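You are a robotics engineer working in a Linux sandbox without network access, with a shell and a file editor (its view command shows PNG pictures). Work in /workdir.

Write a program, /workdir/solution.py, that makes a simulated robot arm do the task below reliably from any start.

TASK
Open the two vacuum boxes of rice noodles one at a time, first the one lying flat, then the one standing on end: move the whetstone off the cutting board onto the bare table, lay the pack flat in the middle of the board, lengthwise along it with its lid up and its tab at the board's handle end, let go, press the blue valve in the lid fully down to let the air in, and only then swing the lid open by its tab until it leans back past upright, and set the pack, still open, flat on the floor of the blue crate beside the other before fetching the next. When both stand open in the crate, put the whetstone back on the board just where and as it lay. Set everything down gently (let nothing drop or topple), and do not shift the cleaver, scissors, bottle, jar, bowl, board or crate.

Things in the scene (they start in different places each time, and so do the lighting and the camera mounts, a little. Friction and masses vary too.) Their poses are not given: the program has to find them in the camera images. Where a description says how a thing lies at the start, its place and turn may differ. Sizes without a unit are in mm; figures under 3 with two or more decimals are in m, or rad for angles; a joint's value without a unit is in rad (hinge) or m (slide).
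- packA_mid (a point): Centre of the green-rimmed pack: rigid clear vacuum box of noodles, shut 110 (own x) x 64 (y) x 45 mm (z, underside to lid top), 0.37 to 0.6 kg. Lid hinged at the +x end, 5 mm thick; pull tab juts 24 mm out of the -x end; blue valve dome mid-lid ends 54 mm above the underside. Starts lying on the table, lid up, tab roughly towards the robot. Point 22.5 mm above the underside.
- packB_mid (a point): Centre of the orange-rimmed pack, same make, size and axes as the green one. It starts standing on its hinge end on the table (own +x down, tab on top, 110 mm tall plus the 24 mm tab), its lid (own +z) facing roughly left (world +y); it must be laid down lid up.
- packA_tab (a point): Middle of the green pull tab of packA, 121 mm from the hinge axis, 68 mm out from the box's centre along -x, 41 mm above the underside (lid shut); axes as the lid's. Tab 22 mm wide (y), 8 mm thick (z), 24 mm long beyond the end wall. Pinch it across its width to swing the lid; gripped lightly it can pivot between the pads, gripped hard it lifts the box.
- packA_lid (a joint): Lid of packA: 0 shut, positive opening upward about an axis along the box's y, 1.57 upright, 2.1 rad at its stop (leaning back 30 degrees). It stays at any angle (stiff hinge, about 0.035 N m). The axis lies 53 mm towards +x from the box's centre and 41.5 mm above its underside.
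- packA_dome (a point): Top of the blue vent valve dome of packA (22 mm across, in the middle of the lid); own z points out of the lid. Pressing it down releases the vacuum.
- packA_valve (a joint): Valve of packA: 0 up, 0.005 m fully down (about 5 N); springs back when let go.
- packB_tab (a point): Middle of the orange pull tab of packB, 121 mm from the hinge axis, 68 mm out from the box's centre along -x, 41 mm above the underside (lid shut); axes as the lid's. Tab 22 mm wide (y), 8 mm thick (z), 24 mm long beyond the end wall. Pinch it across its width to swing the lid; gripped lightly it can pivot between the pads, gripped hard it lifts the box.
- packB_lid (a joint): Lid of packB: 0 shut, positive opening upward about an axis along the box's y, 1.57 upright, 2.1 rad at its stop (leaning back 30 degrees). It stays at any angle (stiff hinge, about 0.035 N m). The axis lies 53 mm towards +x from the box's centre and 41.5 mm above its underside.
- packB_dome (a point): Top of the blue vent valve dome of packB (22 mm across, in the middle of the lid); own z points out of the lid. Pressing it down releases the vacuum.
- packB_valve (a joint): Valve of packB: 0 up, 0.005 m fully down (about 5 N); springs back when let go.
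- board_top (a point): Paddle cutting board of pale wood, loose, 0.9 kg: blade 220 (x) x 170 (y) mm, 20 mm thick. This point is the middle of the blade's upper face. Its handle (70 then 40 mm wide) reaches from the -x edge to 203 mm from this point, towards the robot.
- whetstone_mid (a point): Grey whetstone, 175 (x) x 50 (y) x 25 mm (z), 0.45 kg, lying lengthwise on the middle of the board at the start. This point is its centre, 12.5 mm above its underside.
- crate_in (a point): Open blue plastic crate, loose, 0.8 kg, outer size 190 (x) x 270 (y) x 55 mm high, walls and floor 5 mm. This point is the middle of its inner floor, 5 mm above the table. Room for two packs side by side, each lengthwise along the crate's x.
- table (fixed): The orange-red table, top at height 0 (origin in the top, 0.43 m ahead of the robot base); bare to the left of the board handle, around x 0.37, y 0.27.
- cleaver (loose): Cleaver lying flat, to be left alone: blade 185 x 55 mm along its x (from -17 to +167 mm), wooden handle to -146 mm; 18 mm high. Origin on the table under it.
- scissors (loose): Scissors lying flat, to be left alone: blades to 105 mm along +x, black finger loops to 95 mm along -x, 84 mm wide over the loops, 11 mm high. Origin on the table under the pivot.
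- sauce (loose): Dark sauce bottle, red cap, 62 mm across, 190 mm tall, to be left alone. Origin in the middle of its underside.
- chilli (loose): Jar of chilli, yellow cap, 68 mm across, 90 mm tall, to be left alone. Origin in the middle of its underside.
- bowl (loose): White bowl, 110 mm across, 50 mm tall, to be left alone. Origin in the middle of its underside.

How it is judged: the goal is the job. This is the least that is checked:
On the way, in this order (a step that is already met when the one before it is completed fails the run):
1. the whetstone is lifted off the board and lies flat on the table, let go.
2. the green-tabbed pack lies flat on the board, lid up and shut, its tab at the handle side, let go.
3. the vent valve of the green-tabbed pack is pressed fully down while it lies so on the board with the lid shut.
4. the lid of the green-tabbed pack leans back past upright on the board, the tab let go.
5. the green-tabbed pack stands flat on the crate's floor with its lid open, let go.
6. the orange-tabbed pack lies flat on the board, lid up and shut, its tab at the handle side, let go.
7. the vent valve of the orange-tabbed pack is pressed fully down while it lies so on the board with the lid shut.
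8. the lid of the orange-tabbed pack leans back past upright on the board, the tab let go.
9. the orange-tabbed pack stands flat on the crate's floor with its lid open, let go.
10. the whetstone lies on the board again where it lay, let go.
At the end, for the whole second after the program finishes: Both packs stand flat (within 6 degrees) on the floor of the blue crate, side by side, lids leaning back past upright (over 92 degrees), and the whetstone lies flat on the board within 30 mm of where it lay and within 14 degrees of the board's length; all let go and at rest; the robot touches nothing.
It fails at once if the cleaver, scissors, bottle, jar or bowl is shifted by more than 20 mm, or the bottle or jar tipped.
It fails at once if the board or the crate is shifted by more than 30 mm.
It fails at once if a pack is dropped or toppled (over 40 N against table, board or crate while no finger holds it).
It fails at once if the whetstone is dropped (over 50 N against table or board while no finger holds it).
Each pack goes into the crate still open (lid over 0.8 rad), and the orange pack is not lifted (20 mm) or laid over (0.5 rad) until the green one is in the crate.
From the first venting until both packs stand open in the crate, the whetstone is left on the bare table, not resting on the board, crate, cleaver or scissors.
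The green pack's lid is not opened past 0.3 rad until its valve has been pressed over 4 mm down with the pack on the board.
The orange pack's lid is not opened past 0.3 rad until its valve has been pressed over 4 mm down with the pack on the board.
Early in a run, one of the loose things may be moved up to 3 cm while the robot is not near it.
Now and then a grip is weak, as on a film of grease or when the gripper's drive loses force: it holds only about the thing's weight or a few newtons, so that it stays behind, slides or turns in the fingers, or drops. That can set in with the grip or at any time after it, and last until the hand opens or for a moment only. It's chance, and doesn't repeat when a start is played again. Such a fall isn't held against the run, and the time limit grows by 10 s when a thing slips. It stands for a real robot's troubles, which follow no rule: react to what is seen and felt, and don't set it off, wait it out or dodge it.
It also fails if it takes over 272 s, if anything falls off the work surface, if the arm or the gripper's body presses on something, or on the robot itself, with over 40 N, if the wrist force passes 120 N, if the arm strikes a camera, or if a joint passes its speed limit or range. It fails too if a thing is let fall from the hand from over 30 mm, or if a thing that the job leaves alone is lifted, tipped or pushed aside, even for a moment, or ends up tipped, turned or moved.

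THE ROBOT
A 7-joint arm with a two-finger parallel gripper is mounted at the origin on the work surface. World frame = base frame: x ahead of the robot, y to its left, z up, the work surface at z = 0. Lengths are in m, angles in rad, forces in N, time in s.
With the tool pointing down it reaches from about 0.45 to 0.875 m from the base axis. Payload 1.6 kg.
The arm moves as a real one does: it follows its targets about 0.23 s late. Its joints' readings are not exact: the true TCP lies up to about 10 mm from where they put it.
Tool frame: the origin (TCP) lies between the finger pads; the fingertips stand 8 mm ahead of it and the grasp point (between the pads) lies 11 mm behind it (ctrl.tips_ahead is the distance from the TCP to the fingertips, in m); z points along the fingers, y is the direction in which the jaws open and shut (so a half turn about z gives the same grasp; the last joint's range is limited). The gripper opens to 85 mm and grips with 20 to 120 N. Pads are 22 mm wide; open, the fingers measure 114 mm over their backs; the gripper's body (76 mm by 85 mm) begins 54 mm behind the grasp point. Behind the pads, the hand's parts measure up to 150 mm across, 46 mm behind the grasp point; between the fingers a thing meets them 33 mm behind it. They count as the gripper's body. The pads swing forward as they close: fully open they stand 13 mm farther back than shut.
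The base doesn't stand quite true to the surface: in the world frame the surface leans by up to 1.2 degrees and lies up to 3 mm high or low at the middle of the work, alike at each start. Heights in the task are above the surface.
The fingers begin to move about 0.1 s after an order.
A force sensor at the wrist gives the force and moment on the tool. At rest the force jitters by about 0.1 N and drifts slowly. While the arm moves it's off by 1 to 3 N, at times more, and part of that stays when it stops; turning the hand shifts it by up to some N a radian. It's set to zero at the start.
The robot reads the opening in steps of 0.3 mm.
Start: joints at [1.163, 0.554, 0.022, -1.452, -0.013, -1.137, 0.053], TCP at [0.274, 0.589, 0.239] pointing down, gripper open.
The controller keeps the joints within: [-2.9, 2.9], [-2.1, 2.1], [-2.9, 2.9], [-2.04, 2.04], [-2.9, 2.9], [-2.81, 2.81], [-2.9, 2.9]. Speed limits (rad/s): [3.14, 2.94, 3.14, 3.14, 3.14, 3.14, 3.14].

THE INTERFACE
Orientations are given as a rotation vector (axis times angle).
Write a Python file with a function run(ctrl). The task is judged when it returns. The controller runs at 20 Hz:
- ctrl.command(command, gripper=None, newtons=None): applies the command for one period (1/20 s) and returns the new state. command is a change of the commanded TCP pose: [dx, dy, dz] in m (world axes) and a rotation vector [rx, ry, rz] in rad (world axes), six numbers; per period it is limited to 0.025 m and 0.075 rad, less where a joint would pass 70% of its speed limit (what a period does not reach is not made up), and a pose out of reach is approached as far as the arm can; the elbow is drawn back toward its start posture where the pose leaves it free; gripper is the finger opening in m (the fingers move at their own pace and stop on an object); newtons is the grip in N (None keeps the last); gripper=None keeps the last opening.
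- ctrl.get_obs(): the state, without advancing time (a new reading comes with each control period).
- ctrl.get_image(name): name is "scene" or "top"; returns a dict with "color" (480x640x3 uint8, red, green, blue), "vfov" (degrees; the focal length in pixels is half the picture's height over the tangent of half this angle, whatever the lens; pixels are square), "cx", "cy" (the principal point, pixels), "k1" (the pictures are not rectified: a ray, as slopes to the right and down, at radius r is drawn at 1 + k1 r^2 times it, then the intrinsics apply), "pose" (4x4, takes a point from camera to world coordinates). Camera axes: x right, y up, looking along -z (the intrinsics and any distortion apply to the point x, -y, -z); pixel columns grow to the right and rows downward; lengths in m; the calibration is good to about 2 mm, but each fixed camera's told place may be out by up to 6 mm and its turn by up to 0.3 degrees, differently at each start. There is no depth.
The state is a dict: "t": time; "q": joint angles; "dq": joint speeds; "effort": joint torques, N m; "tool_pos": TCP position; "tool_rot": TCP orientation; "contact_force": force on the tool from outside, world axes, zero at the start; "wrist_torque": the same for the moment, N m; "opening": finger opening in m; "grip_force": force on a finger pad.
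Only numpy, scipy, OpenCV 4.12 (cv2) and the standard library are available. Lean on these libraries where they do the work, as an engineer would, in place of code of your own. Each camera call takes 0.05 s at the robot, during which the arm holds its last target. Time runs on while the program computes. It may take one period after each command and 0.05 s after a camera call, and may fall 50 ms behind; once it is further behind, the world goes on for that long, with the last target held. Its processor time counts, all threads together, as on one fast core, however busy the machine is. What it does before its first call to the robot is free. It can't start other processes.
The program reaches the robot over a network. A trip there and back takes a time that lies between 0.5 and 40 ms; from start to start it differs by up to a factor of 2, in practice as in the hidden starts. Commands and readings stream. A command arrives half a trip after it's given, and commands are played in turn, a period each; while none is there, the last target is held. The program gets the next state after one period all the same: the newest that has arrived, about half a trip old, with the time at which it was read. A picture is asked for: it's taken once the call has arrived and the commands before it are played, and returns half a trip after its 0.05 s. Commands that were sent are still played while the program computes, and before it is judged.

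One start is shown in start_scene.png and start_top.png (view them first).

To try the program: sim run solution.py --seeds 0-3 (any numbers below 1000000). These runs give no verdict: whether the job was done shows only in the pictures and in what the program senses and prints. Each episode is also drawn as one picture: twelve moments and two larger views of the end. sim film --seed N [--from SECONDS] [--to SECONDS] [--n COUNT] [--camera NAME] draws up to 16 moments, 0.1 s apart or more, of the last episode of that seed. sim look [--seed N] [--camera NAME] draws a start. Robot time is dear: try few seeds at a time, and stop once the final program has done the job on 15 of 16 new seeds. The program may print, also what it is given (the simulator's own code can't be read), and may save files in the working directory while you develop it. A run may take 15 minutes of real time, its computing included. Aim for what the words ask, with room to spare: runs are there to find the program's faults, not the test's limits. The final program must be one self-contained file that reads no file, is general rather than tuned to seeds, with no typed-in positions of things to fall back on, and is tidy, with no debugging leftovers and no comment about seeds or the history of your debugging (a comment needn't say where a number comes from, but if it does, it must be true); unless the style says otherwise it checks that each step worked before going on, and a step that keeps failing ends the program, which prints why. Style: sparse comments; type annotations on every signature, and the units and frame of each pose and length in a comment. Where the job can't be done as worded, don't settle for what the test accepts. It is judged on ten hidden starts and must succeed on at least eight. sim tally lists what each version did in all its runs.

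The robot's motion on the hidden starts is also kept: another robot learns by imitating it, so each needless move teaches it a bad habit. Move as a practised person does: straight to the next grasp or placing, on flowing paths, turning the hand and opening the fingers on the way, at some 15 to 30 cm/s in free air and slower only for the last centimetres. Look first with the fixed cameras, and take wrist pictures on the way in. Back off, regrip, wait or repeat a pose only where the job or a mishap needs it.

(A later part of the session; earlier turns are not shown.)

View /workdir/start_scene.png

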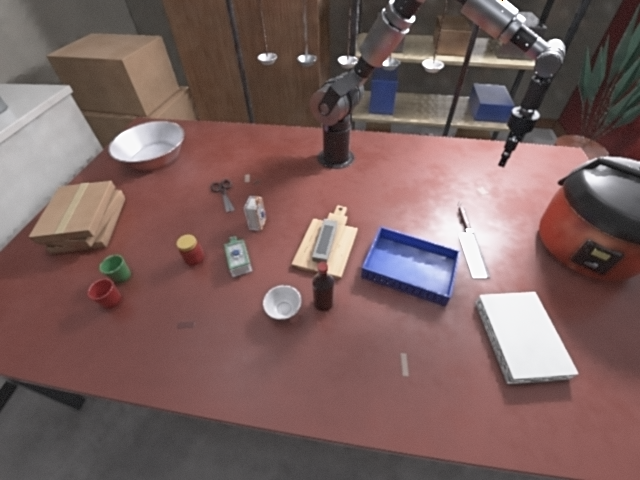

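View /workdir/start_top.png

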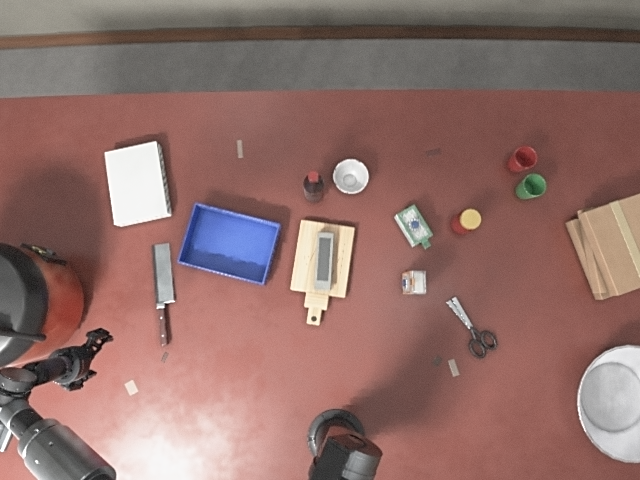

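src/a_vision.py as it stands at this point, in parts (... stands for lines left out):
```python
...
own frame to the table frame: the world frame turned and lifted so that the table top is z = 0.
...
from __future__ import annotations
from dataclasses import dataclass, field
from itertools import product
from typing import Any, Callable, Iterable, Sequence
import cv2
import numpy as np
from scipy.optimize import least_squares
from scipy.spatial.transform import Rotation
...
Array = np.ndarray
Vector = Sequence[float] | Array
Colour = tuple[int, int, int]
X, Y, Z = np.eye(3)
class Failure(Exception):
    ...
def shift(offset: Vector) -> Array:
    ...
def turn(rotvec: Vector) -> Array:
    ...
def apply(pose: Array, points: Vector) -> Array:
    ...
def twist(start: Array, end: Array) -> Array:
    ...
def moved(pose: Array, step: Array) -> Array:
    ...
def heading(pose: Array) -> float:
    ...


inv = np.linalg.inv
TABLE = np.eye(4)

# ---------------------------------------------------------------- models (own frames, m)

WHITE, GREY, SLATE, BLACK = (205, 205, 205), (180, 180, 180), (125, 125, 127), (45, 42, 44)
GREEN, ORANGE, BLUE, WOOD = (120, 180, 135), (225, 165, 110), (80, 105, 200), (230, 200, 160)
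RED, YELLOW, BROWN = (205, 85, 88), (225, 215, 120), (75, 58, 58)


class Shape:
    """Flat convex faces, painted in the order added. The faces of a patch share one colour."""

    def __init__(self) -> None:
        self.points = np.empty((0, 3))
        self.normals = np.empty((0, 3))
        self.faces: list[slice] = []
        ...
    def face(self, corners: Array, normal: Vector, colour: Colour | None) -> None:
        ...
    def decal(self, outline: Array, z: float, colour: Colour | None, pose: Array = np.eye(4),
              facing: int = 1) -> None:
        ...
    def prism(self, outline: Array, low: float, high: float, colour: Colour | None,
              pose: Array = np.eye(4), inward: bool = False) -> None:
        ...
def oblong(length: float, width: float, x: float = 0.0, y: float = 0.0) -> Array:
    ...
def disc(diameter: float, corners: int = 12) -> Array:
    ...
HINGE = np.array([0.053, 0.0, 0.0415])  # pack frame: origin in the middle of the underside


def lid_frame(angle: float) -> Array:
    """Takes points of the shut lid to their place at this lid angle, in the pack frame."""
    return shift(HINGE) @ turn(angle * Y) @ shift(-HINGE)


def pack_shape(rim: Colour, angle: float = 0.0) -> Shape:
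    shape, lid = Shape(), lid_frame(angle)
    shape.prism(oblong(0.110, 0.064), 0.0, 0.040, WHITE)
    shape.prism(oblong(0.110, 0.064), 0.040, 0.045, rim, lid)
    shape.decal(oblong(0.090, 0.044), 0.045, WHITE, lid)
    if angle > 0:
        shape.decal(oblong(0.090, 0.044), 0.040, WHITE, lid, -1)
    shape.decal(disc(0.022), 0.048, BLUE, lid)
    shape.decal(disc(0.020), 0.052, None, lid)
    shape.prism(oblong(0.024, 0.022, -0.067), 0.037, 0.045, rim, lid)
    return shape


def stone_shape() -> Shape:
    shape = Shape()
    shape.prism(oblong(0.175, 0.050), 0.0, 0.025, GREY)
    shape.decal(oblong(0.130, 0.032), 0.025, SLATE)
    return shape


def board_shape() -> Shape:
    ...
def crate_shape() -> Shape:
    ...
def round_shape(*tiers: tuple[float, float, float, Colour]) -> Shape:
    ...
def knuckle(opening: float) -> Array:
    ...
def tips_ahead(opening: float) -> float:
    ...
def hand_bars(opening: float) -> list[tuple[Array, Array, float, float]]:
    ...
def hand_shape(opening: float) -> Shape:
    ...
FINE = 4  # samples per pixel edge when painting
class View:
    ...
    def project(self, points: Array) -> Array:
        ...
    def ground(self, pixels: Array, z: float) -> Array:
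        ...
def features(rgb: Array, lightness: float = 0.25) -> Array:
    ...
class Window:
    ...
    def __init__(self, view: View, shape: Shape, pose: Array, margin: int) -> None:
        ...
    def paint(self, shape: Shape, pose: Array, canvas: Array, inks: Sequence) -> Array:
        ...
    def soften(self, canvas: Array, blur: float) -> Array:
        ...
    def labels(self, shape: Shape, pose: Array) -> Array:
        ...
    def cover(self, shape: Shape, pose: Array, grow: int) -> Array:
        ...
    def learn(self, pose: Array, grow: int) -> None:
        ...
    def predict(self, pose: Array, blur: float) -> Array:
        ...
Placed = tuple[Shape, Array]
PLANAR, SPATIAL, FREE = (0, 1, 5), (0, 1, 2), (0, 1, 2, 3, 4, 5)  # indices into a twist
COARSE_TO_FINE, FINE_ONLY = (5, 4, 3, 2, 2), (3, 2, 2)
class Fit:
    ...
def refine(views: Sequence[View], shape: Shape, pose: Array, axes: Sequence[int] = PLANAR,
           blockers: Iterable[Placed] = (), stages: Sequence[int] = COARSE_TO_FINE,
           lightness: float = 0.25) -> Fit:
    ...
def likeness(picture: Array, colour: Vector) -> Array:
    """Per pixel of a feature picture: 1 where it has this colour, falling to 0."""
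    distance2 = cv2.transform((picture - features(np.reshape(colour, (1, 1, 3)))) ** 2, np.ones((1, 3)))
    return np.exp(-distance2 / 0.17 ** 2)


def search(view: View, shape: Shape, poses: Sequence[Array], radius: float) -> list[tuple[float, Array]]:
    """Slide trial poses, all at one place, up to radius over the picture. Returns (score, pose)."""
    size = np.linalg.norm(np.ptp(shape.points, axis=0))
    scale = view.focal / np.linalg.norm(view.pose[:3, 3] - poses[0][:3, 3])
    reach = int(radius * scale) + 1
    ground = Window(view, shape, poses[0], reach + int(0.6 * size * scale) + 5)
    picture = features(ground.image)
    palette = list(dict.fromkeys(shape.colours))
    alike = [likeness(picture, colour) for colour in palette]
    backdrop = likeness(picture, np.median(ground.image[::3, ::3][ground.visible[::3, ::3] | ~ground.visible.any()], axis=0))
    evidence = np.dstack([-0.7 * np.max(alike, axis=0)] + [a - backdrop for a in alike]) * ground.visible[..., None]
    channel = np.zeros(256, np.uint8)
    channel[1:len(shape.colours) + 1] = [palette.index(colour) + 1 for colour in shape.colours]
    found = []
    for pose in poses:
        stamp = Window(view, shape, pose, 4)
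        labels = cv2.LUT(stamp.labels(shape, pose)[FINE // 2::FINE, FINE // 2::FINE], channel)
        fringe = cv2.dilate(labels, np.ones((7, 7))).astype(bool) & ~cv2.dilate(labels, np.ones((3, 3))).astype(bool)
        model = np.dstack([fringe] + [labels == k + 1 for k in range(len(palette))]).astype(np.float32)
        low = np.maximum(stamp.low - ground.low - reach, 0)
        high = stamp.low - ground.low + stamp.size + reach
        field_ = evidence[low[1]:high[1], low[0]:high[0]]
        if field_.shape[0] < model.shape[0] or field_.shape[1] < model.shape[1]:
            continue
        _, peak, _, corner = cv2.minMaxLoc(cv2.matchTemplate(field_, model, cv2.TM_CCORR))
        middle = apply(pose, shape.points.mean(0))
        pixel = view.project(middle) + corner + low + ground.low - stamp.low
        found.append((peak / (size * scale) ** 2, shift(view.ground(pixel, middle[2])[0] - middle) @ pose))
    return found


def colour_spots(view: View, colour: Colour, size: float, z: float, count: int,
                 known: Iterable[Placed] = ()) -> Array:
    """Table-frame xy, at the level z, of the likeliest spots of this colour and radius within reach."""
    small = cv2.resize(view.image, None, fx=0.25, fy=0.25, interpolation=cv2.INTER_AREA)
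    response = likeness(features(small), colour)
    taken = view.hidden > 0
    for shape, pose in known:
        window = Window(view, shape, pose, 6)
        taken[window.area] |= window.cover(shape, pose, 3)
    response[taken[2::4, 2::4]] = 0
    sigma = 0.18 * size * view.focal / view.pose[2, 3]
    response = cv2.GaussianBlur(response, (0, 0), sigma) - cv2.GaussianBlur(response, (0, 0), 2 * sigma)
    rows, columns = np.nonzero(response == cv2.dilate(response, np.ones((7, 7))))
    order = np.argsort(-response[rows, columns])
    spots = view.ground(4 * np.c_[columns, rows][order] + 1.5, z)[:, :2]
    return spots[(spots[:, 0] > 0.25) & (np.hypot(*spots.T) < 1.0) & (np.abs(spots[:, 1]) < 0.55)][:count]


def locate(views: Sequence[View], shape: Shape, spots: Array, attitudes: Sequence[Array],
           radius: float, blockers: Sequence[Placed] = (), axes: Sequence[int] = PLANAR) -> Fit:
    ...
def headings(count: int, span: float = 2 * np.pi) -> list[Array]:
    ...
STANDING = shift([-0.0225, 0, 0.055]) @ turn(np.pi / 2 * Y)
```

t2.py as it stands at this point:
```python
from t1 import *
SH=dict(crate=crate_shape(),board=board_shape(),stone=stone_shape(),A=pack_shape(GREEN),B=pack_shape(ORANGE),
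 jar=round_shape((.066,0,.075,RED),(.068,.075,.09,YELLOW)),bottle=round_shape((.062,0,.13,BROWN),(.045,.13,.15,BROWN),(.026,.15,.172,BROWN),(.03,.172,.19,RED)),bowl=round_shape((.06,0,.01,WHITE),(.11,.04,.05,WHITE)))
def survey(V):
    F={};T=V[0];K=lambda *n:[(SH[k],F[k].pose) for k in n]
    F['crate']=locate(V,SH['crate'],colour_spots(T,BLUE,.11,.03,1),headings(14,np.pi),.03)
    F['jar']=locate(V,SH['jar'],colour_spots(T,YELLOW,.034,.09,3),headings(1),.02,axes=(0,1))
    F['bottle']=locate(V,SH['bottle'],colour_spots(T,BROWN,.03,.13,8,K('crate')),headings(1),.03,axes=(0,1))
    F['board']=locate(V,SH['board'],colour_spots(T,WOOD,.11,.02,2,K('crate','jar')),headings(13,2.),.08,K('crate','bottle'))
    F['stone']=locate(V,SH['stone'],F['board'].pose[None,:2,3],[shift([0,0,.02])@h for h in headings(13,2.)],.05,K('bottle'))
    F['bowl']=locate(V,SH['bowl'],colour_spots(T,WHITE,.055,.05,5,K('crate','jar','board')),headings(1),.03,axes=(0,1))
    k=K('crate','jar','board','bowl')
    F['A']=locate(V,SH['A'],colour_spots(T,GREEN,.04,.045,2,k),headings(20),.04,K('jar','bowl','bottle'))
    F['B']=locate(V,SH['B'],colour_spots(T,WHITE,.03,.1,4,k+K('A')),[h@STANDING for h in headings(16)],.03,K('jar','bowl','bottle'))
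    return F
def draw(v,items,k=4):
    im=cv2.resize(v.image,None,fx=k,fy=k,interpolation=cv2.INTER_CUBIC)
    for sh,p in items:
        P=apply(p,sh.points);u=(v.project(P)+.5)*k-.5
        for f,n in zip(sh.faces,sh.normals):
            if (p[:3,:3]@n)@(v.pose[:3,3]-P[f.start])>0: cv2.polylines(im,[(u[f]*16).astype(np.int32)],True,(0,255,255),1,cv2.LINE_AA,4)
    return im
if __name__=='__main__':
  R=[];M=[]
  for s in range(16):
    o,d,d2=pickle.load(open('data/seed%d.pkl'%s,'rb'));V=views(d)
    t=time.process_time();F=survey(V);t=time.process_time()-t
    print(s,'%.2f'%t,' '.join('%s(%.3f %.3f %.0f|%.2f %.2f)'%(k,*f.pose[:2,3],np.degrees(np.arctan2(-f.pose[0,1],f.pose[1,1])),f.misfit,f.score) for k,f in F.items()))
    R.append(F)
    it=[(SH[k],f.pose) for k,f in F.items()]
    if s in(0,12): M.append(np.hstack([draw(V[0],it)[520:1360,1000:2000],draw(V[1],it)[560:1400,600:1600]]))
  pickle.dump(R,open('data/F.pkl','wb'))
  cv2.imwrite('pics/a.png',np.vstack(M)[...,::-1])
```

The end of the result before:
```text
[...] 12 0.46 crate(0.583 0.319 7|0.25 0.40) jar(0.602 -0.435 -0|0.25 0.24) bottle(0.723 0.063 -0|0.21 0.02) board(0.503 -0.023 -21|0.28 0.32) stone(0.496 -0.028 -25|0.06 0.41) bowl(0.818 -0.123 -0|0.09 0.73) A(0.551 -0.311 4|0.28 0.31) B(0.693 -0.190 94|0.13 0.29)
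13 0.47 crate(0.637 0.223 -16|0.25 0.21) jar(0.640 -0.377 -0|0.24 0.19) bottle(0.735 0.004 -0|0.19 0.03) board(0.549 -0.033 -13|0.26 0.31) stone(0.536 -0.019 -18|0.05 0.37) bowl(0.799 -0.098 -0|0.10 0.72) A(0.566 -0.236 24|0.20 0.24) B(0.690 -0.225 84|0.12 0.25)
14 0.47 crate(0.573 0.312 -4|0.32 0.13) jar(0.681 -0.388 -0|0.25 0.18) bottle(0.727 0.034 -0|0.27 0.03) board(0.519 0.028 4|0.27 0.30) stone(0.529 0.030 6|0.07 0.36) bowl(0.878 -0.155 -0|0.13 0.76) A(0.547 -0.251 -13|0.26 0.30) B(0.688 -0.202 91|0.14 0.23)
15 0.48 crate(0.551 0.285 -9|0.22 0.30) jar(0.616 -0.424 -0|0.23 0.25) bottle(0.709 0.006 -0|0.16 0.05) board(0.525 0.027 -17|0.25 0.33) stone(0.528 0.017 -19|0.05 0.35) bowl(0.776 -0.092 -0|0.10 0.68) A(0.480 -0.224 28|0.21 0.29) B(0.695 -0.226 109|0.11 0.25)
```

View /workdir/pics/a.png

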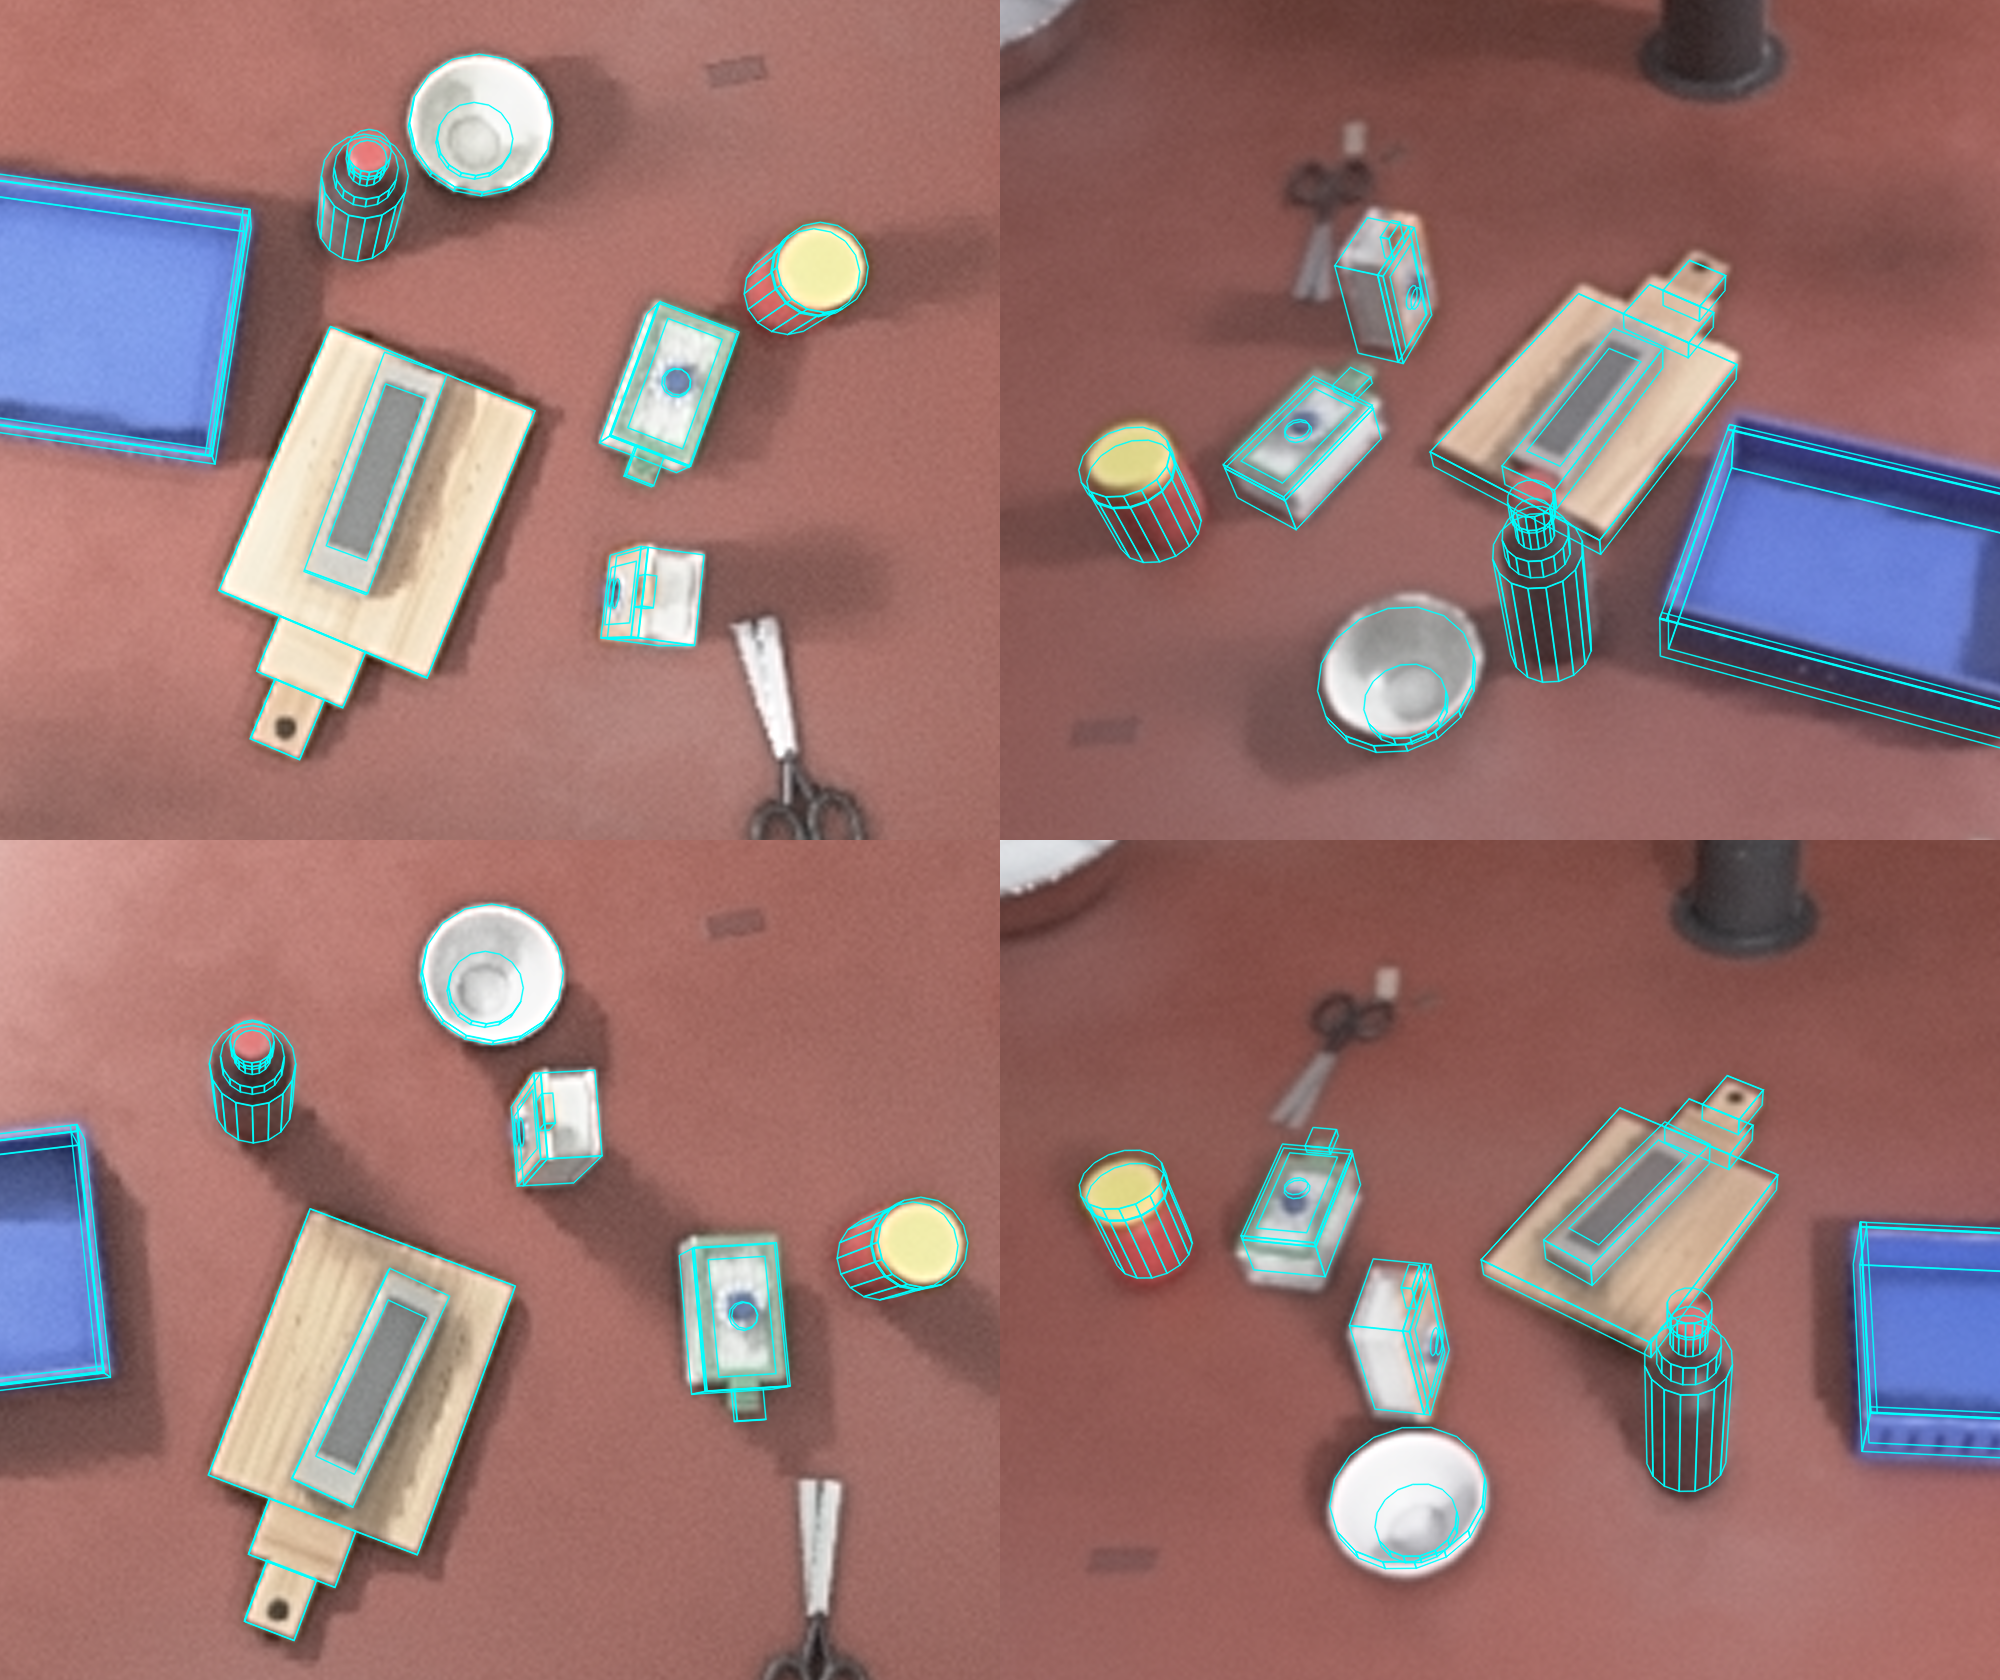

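```bash
cd /workdir; cat > t3.py <<'E'
from t2 import *
R=pickle.load(open('data/F.pkl','rb'))
good=[0,3,4,7,9,10,11,13,14,15]
# mean rectified appearance of lid, stone
out=[]
for name,z,ex in(('A',.045,(.09,.05)),('stone',.025,(.1,.05))):
  row=[]
  for c in(0,1):
    acc=[]
    for s in good:
        o,d,d2=pickle.load(open('data/seed%d.pkl'%s,'rb'));V=views(d)
        p=refine(V[c:c+1],SH[name],R[s][name].pose,blockers=[(SH[k],R[s][k].pose) for k in('B','bottle')]).pose
        x,y=np.meshgrid(np.arange(-100,101)*.001,np.arange(-50,51)*.001)
        u=V[c].project(apply(p,np.dstack([x,y,x*0+z]))).astype(np.float32)
        acc.append(cv2.remap(V[c].image,u[...,0],u[...,1],cv2.INTER_CUBIC))
    m=np.median(acc,0).astype(np.uint8);row.append(m)
    print(name,c,[(x,y,m[50+y,100+x].tolist()) for x,y in((0,0),(-68,0),(30,27),(30,0),(75,0),(50,0))])
  out.append(np.hstack(row))
im=cv2.resize(np.vstack(out),None,fx=4,fy=4)
im[::40,::4]=0;im[::4,:804:40]=0;im[::4,804::40]=0
cv2.imwrite('pics/a.png',im[...,::-1])
for name in('B','bottle','jar','board','crate'):
  for c in(0,1):
    acc=[]
    for s in good:
        o,d,d2=pickle.load(open('data/seed%d.pkl'%s,'rb'));V=views(d)
        p=refine(V[c:c+1],SH[name],R[s][name].pose).pose
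        w=Window(V[c],SH[name],p,8);w.learn(p,2);acc.append(w.inks)
    m=np.median(acc,0).astype(int);print(name,c,[(i,x.tolist()) for i,(x,y) in enumerate(zip(m,SH[name].colours)) if tuple(x)!=y])
E
OMP_NUM_THREADS=1 python3 t3.py
```

View /workdir/pics/a.png

```text
A 0 [(0, 0, [107, 126, 163]), (-68, 0, [120, 155, 132]), (30, 27, [151, 171, 156]), (30, 0, [228, 228, 225]), (75, 0, [162, 110, 104]), (50, 0, [161, 174, 157])]
A 1 [(0, 0, [98, 109, 141]), (-68, 0, [132, 142, 127]), (30, 27, [153, 164, 160]), (30, 0, [215, 215, 215]), (75, 0, [131, 116, 117]), (50, 0, [164, 174, 169])]
stone 0 [(0, 0, [136, 136, 135]), (-68, 0, [173, 172, 168]), (30, 27, [207, 190, 168]), (30, 0, [134, 135, 133]), (75, 0, [193, 184, 178]), (50, 0, [133, 133, 131])]
stone 1 [(0, 0, [125, 123, 126]), (-68, 0, [180, 174, 176]), (30, 27, [191, 176, 171]), (30, 0, [126, 124, 127]), (75, 0, [199, 171, 173]), (50, 0, [124, 122, 125])]
B 0 [(2, [148, 136, 132]), (3, [215, 209, 204]), (8, [199, 147, 109]), (9, [231, 201, 178]), (11, [206, 168, 149]), (12, [200, 189, 183]), (13, [98, 102, 132]), (16, [207, 158, 111]), (17, [222, 192, 163]), (19, [187, 154, 129])]
B 1 [(0, [150, 139, 140]), (3, [202, 196, 198]), (6, [149, 120, 103]), (9, [227, 182, 153]), (11, [196, 159, 142]), (12, [194, 179, 179]), (13, [92, 99, 138]), (14, [171, 134, 108]), (17, [217, 168, 140]), (19, [200, 153, 120])]
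bottle 0 [(0, [105, 80, 77]), (2, [108, 80, 79]), (3, [70, 60, 60]), (5, [100, 68, 68]), (6, [105, 72, 71]), (9, [204, 122, 122]), (11, [210, 119, 116])]
bottle 1 [(0, [81, 58, 58]), (2, [108, 86, 84]), (3, [71, 60, 62]), (5, [121, 104, 100]), (6, [69, 49, 50]), (9, [149, 84, 82]), (11, [203, 115, 115])]
jar 0 [(0, [158, 79, 74]), (3, [167, 105, 74]), (5, [228, 210, 151])]
jar 1 [(0, [150, 67, 66]), (3, [180, 135, 94]), (5, [221, 204, 138])]
board 0 [(5, [228, 196, 155]), (6, [207, 189, 165])]
board 1 [(1, [111, 79, 70]), (2, [223, 185, 156]), (5, [224, 190, 155]), (6, [198, 173, 157])]
crate 0 [(0, [114, 138, 206]), (2, [69, 78, 136]), (3, [38, 52, 105]), (10, [133, 138, 191]), (16, [140, 150, 206]), (20, [95, 115, 206]), (22, [139, 136, 188]), (23, [68, 87, 178]), (28, [146, 147, 203]), (29, [67, 62, 91]), (32, [86, 95, 141])]
crate 1 [(0, [97, 122, 205]), (1, [114, 127, 202]), (3, [39, 44, 94]), (4, [54, 71, 146]), (6, [93, 92, 168]), (10, [140, 144, 217]), (16, [109, 109, 159]), (22, [133, 160, 248]), (23, [77, 98, 189]), (28, [95, 109, 197]), (30, [70, 58, 89])]
```

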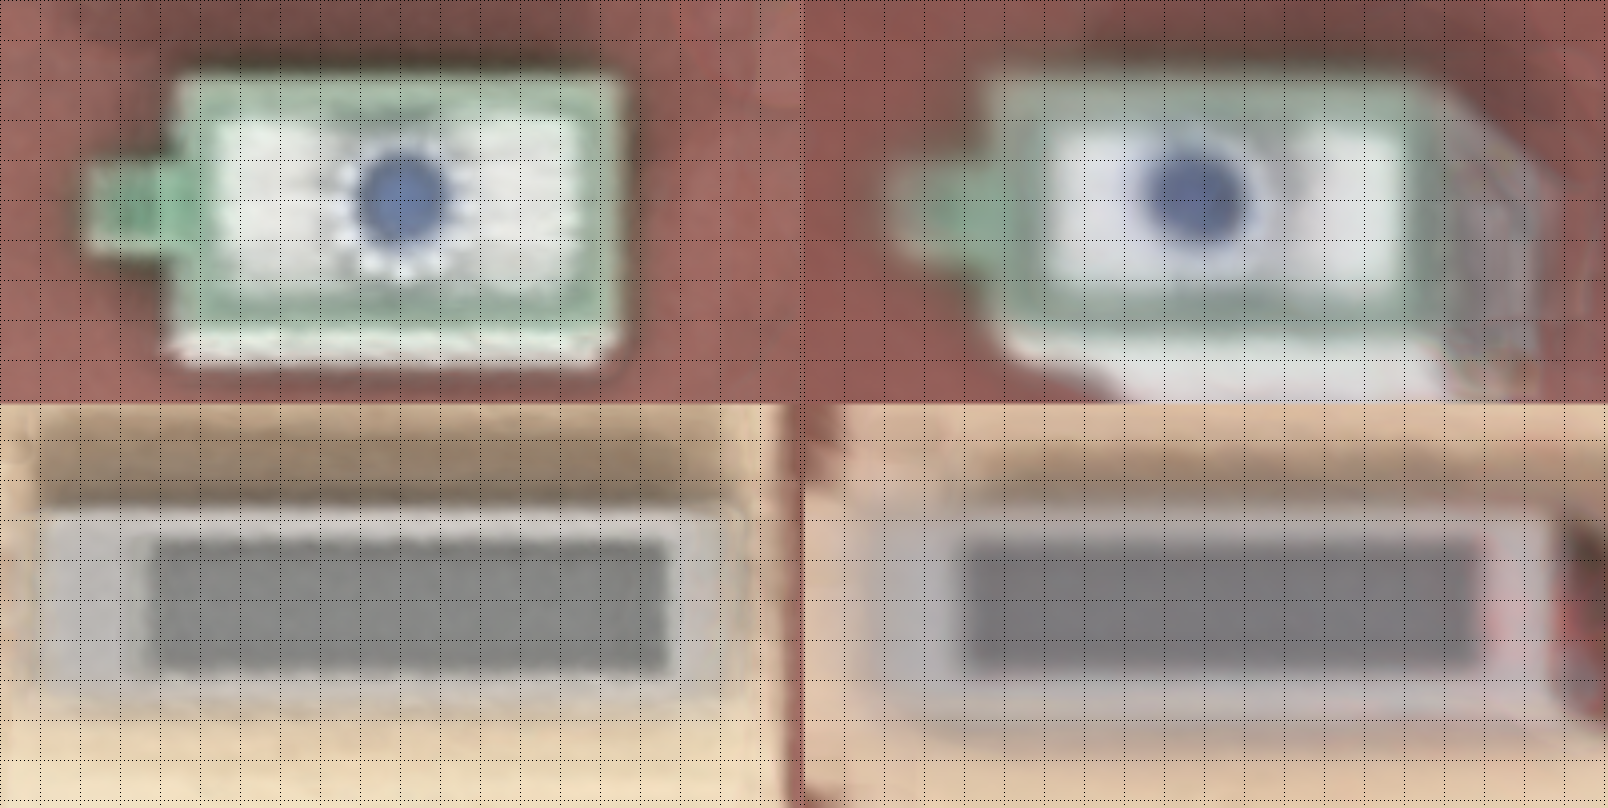

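```bash
cd /workdir; python3 - <<'E'
s=open('src/a_vision.py').read()
a=s.index('WHITE, GREY');b=s.index('class Shape')
s=s[:a]+'''WHITE, GREY, SLATE, BLACK = (205, 203, 201), (185, 182, 180), (130, 130, 130), (45, 42, 44)
BLUE, DOME, WOOD, YELLOW = (100, 125, 205), (100, 115, 160), (226, 196, 160), (225, 212, 145)
CAP, CHILLI, SAUCE = (210, 115, 113), (160, 72, 70), (78, 63, 62)
GREEN = (150, 174, 157), (120, 165, 135)  # rim, tab
ORANGE = (210, 172, 145), (210, 162, 120)


'''+s[b:]
s=s.replace("def pack_shape(rim: Colour, angle: float = 0.0) -> Shape:\n    shape, lid = Shape(), lid_frame(angle)","def pack_shape(trim: tuple[Colour, Colour], angle: float = 0.0) -> Shape:\n    shape, lid, (rim, tab) = Shape(), lid_frame(angle), trim")
s=s.replace("0.048, BLUE, lid","0.048, DOME, lid").replace("0.037, 0.045, rim, lid","0.037, 0.045, tab, lid").replace("oblong(0.130, 0.032)","oblong(0.130, 0.033, 0.005)").replace("oblong(0.090, 0.044)","oblong(0.090, 0.043)")
s=s.replace("/ 0.17 ** 2)","/ 0.15 ** 2)")
s=s.replace("        low = np.maximum(stamp.low","        model /= model.sum((0, 1)) + 12\n        low = np.maximum(stamp.low")
s=s.replace("peak / (size * scale) ** 2","peak / len(palette)")
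a=s.index("    small = cv2.resize(view.image, None, fx=0.25");b=s.index("    return spots[(")
s=s[:a]+'''    step = int(np.clip(size / 0.008, 1, 4))
    response = likeness(features(cv2.resize(view.image, None, fx=1 / step, fy=1 / step,
                                            interpolation=cv2.INTER_AREA)), colour)
    taken = view.hidden.copy()
    for shape, pose in known:
        window = Window(view, shape, pose, 6)
        taken[window.area] |= window.cover(shape, pose, 3)
    response[cv2.resize(taken, response.shape[::-1], interpolation=cv2.INTER_NEAREST) > 0] = 0
    sigma = 0.7 * size * view.focal / view.pose[2, 3] / step
    response = cv2.GaussianBlur(response, (0, 0), sigma) - cv2.GaussianBlur(response, (0, 0), 2 * sigma)
    rows, columns = np.nonzero((response == cv2.dilate(response, np.ones((9, 9)))) & (response > 0.01))
    if not len(rows):
        return np.empty((0, 2))
    order = np.argsort(-response[rows, columns])
    spots = view.ground(step * (np.c_[columns, rows][order] + 0.5) - 0.5, z)[:, :2]
'''+s[b:]
open('src/a_vision.py','w').write(s)
s=open('t2.py').read()
s=s.replace(".075,RED",".075,CHILLI").replace("BROWN","SAUCE").replace(".19,RED",".19,CAP")
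s=s.replace("colour_spots(T,SAUCE,.03,.13,8,K('crate')),headings(1),.03","colour_spots(T,CAP,.016,.19,6,K('crate','jar')),headings(1),.015")
s=s.replace("colour_spots(T,GREEN,.04,.045,2,k),headings(20),.04","colour_spots(T,DOME,.011,.05,2,k),headings(24),.015").replace("colour_spots(T,WHITE,.03,.1,4,k+K('A')),[h@STANDING for h in headings(16)],.03","colour_spots(T,DOME,.008,.055,2,k+K('A')),[h@STANDING for h in headings(20)],.04").replace("headings(14,np.pi),.03","headings(18,np.pi),.06")
open('t2.py','w').write(s)
E
OMP_NUM_THREADS=1 python3 t2.py
```

```text
0 0.52 crate(0.681 0.207 -9|0.22 1.13) jar(0.699 -0.362 -0|0.24 0.84) bottle(0.762 -0.025 -0|0.27 0.36) board(0.536 -0.037 -23|0.24 0.83) stone(0.555 -0.034 -21|0.05 1.41) bowl(0.823 -0.118 -0|0.10 1.72) A(0.622 -0.261 -21|0.16 0.99) B(0.456 -0.256 82|0.09 0.53)
1 0.50 crate(0.645 0.230 2|0.21 1.08) jar(0.685 -0.356 -0|0.26 0.82) bottle(0.767 0.005 -0|0.20 0.35) board(0.502 -0.002 3|0.22 1.05) stone(0.494 -0.004 2|0.05 1.47) bowl(0.787 -0.129 -0|0.09 1.79) A(0.450 -0.267 8|0.17 0.98) B(0.602 -0.266 87|0.12 0.67)
2 0.48 crate(0.593 0.281 -11|0.20 1.06) jar(0.676 -0.386 -0|0.26 0.89) bottle(0.753 -0.013 -0|0.28 0.24) board(0.519 0.027 -12|0.31 1.12) stone(0.526 0.031 -16|0.07 1.56) bowl(0.780 -0.117 -0|0.13 1.65) A(0.599 -0.206 -16|0.18 0.93) B(0.433 -0.254 92|0.11 0.56)
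3 0.48 crate(0.647 0.249 -6|0.21 1.05) jar(0.667 -0.390 -0|0.25 0.90) bottle(0.757 -0.023 -0|0.25 0.40) board(0.471 -0.067 -12|0.23 0.89) stone(0.455 -0.066 -16|0.04 1.46) bowl(0.803 -0.123 -0|0.13 1.68) A(0.636 -0.242 -1|0.17 0.94) B(0.558 -0.353 112|0.12 0.69)
4 0.48 crate(0.605 0.295 -3|0.19 0.96) jar(0.659 -0.410 -0|0.26 0.98) bottle(0.694 0.044 -0|0.24 0.38) board(0.503 0.008 -13|0.26 0.80) stone(0.513 0.002 -17|0.08 1.41) bowl(0.730 -0.126 -0|0.12 1.75) A(0.489 -0.269 -3|0.16 0.84) B(0.612 -0.240 81|0.11 0.60)
5 0.49 crate(0.630 0.278 -10|0.23 1.13) jar(0.680 -0.447 -0|0.26 1.09) bottle(0.723 0.019 -0|0.24 0.34) board(0.537 0.039 -11|0.27 0.97) stone(0.519 0.040 -16|0.05 1.49) bowl(0.774 -0.148 -0|0.13 1.74) A(0.633 -0.184 -11|0.18 1.08) B(0.508 -0.242 109|0.12 0.64)
6 0.49 crate(0.578 0.276 1|0.19 0.66) jar(0.692 -0.442 -0|0.24 0.78) bottle(0.694 0.033 -0|0.14 0.20) board(0.491 -0.007 -10|0.21 0.96) stone(0.512 -0.007 -12|0.04 1.26) bowl(0.768 -0.088 -0|0.09 1.64) A(0.604 -0.180 19|0.14 0.85) B(0.536 -0.311 108|0.10 0.42)
7 0.48 crate(0.586 0.288 13|0.21 1.03) jar(0.610 -0.406 -0|0.25 0.95) bottle(0.771 0.035 -0|0.25 0.46) board(0.477 -0.016 -14|0.27 0.98) stone(0.492 -0.021 -16|0.06 1.52) bowl(0.788 -0.123 -0|0.10 1.77) A(0.623 -0.231 -28|0.17 0.96) B(0.464 -0.287 94|0.10 0.54)
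8 0.47 crate(0.605 0.272 -6|0.21 1.01) jar(0.616 -0.456 -0|0.26 1.07) bottle(0.743 0.041 -0|0.22 0.39) board(0.471 0.026 -1|0.25 1.11) stone(0.469 0.020 -1|0.04 1.43) bowl(0.790 -0.092 -0|0.11 1.75) A(0.653 -0.181 16|0.17 0.89) B(0.449 -0.256 76|0.11 0.63)
9 0.46 crate(0.586 0.315 2|0.22 0.86) jar(0.691 -0.404 -0|0.26 1.01) bottle(0.701 0.037 -0|0.25 0.17) board(0.501 0.002 3|0.26 0.99) stone(0.513 0.012 8|0.08 1.27) bowl(0.749 -0.100 -0|0.11 1.75) A(0.607 -0.196 -23|0.18 1.02) B(0.499 -0.321 103|0.12 0.68)
10 0.45 crate(0.584 0.274 -6|0.19 1.06) jar(0.689 -0.450 -0|0.28 0.98) bottle(0.753 0.006 -0|0.23 0.19) board(0.527 0.008 -13|0.27 0.92) stone(0.526 -0.001 -9|0.04 1.47) bowl(0.758 -0.126 -0|0.10 1.73) A(0.484 -0.265 -7|0.15 0.92) B(0.672 -0.255 106|0.12 0.51)
11 0.47 crate(0.553 0.322 13|0.26 1.02) jar(0.622 -0.416 -0|0.29 0.97) bottle(0.703 0.022 -0|0.21 0.19) board(0.494 0.006 -17|0.28 1.09) stone(0.484 0.019 -22|0.05 1.46) bowl(0.768 -0.078 -0|0.11 1.77) A(0.465 -0.237 6|0.17 0.97) B(0.596 -0.305 94|0.11 0.67)
12 0.48 crate(0.583 0.314 7|0.22 1.18) jar(0.602 -0.435 -0|0.24 1.00) bottle(0.726 0.063 -0|0.22 0.20) board(0.503 -0.023 -21|0.28 1.04) stone(0.495 -0.027 -25|0.05 1.52) bowl(0.818 -0.123 -0|0.09 1.79) A(0.558 -0.310 2|0.17 0.95) B(0.693 -0.190 93|0.12 0.68)
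13 0.49 crate(0.642 0.244 -15|0.22 0.95) jar(0.640 -0.378 -0|0.24 0.90) bottle(0.736 0.004 -0|0.19 0.32) board(0.549 -0.033 -13|0.26 0.96) stone(0.535 -0.018 -18|0.05 1.41) bowl(0.799 -0.098 -0|0.10 1.79) A(0.569 -0.235 24|0.15 0.93) B(0.690 -0.225 85|0.10 0.60)
14 0.47 crate(0.574 0.341 -4|0.27 1.02) jar(0.681 -0.388 -0|0.26 1.01) bottle(0.729 0.035 -0|0.28 0.34) board(0.519 0.028 4|0.27 0.92) stone(0.527 0.030 6|0.07 1.41) bowl(0.878 -0.155 -0|0.13 1.78) A(0.551 -0.251 -14|0.17 0.92) B(0.688 -0.202 89|0.13 0.57)
15 0.49 crate(0.553 0.298 -12|0.20 0.80) jar(0.616 -0.423 -0|0.23 1.00) bottle(0.711 0.005 -0|0.16 0.24) board(0.525 0.027 -17|0.25 1.07) stone(0.527 0.018 -19|0.05 1.37) bowl(0.776 -0.091 -0|0.10 1.73) A(0.483 -0.222 28|0.15 0.92) B(0.695 -0.226 111|0.10 0.60)
```

```bash
cd /workdir; cat > t3.py <<'E'
from t2 import *
R=pickle.load(open('data/F.pkl','rb'))
rows={k:[] for k in SH}
for s in range(16):
    o,d,d2=pickle.load(open('data/seed%d.pkl'%s,'rb'));V=views(d);F=R[s]
    bl=dict(crate=['bottle'],board=['bottle','stone','crate'],stone=['bottle'],A=['B','jar','bowl'],B=['bowl','jar'],jar=[],bottle=[],bowl=[])
    for k in SH:
        p=refine(V,SH[k],F[k].pose,(0,1,2,5) if k in('crate','board','stone','A','B') else (0,1,2),[(SH[j],F[j].pose) for j in bl[k]],(5,5,4,3,2,2,2)).pose
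        rows[k].append([*p[:2,3],p[2,3]-F[k].pose[2,3]])
for k in rows: a=np.array(rows[k]);print(k,a.mean(0),a[:,2].std(),(a[:,2]*1000).round())
a=np.vstack([rows[k] for k in('board','stone','A','B','crate','jar','bowl')])
print(np.linalg.lstsq(np.c_[a[:,0]-.6,a[:,1],np.ones(len(a))],a[:,2])[0])
L,I=pickle.load(open('data/kin.pkl','rb'))
M=[]
for i in(0,1,2,3,5,6):
    o,d=I[i];V=views(d);P=shift(o['tool_pos'])@turn(o['tool_rot']);H=hand_shape(o['opening'])
    t=time.process_time();f=refine(V[1:],H,P,(0,1),lightness=.6);t=time.process_time()-t
    g=refine(V,H,P,SPATIAL,lightness=.6)
    print(i,f.pose[:3,3]-P[:3,3],f.misfit,g.pose[:3,3]-P[:3,3],t)
    col=[]
    for v in V:
        u,w=(v.project(apply(P,[0,0,-.06]))*6).astype(int)
        col.append(draw(v,[(H,g.pose)],6)[w-250:w+250,u-250:u+250])
    M.append(np.vstack(col))
cv2.imwrite('pics/a.png',np.hstack([M[0],M[1],M[3],M[5]])[...,::-1])
E
OMP_NUM_THREADS=1 python3 t3.py
```

View /workdir/pics/a.png

```text
crate [0.6032 0.2809 0.0013] 0.005465771701160522 [14. -8.  8. -1.  4.  0. -1.  2. -4. 10.  0. -3. -5.  6. -0. -1.]
board [ 0.5077 -0.0005 -0.0041] 0.005296137179074038 [  9.  -9.   2.  -6.  -2.  -3.  -9.  -2. -12.   3. -10.  -5.  -9.   0.  -6.  -6.]
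stone [ 0.5091 -0.0002 -0.0022] 0.00786289573579142 [ 14.  -8. -12.  -9.   6.   1.  -8.  -6. -12.  12.  -6.  -4.  -8.   2.   4.  -3.]
A [ 0.564  -0.233  -0.0028] 0.005380699985646947 [ 10. -10.  -3.  -7.   0.  -3.  -7.  -1.  -9.   3.  -9.  -3.  -8.   6.  -5.  -2.]
B [ 0.5721 -0.2612 -0.0019] 0.006627758825888808 [ 11. -10.   2.   4.  -4.  -5.  -6.   6. -10.   9.  -7.  -7.  -8.   4.  -6.  -3.]
jar [ 0.6578 -0.4092 -0.0058] 0.005916490659691928 [  7. -14.  -1.  -6.  -7.  -9. -10.   0. -11.   2. -12.  -8. -11.   2.  -7.  -7.]
bottle [ 0.7327  0.0206 -0.0015] 0.0052536578387608 [ 12.  -4.   1.   0.  -1.  -7.  -6.  -1.  -6.   6.  -1.  -4. -10.   4.  -3.  -3.]
bowl [ 0.7865 -0.1136 -0.001 ] 0.006044845958137278 [ 12. -10.   5.  -3.  -2.  -4.  -5.   2.  -6.   8.  -7.  -4.  -5.   8.  -4.  -2.]
[ 0.0059  0.0077 -0.0016]
0 [-0.0104  0.0007  0.    ] 0.32357409698706047 [ 0.0071 -0.0018  0.0143] 0.01598655199999932
1 [-0.0115  0.0008  0.    ] 0.3152037745055596 [ 0.0067 -0.0018  0.0151] 0.014390772000000496
2 [-0.0143 -0.0072  0.    ] 0.29838164574563564 [ 0.0043 -0.0033  0.0179] 0.017054983999999607
3 [-0.0106 -0.0048  0.    ] 0.31003995116236194 [-0.0009 -0.0037  0.0071] 0.016820213000000805
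5 [-0.0186 -0.0112  0.    ] 0.3052851813718503 [0.0012 0.001  0.0177] 0.018238944000000146
6 [-0.0145 -0.0058  0.    ] 0.2377712298406137 [ 0.0008 -0.0014  0.0139] 0.015904272999998526
```

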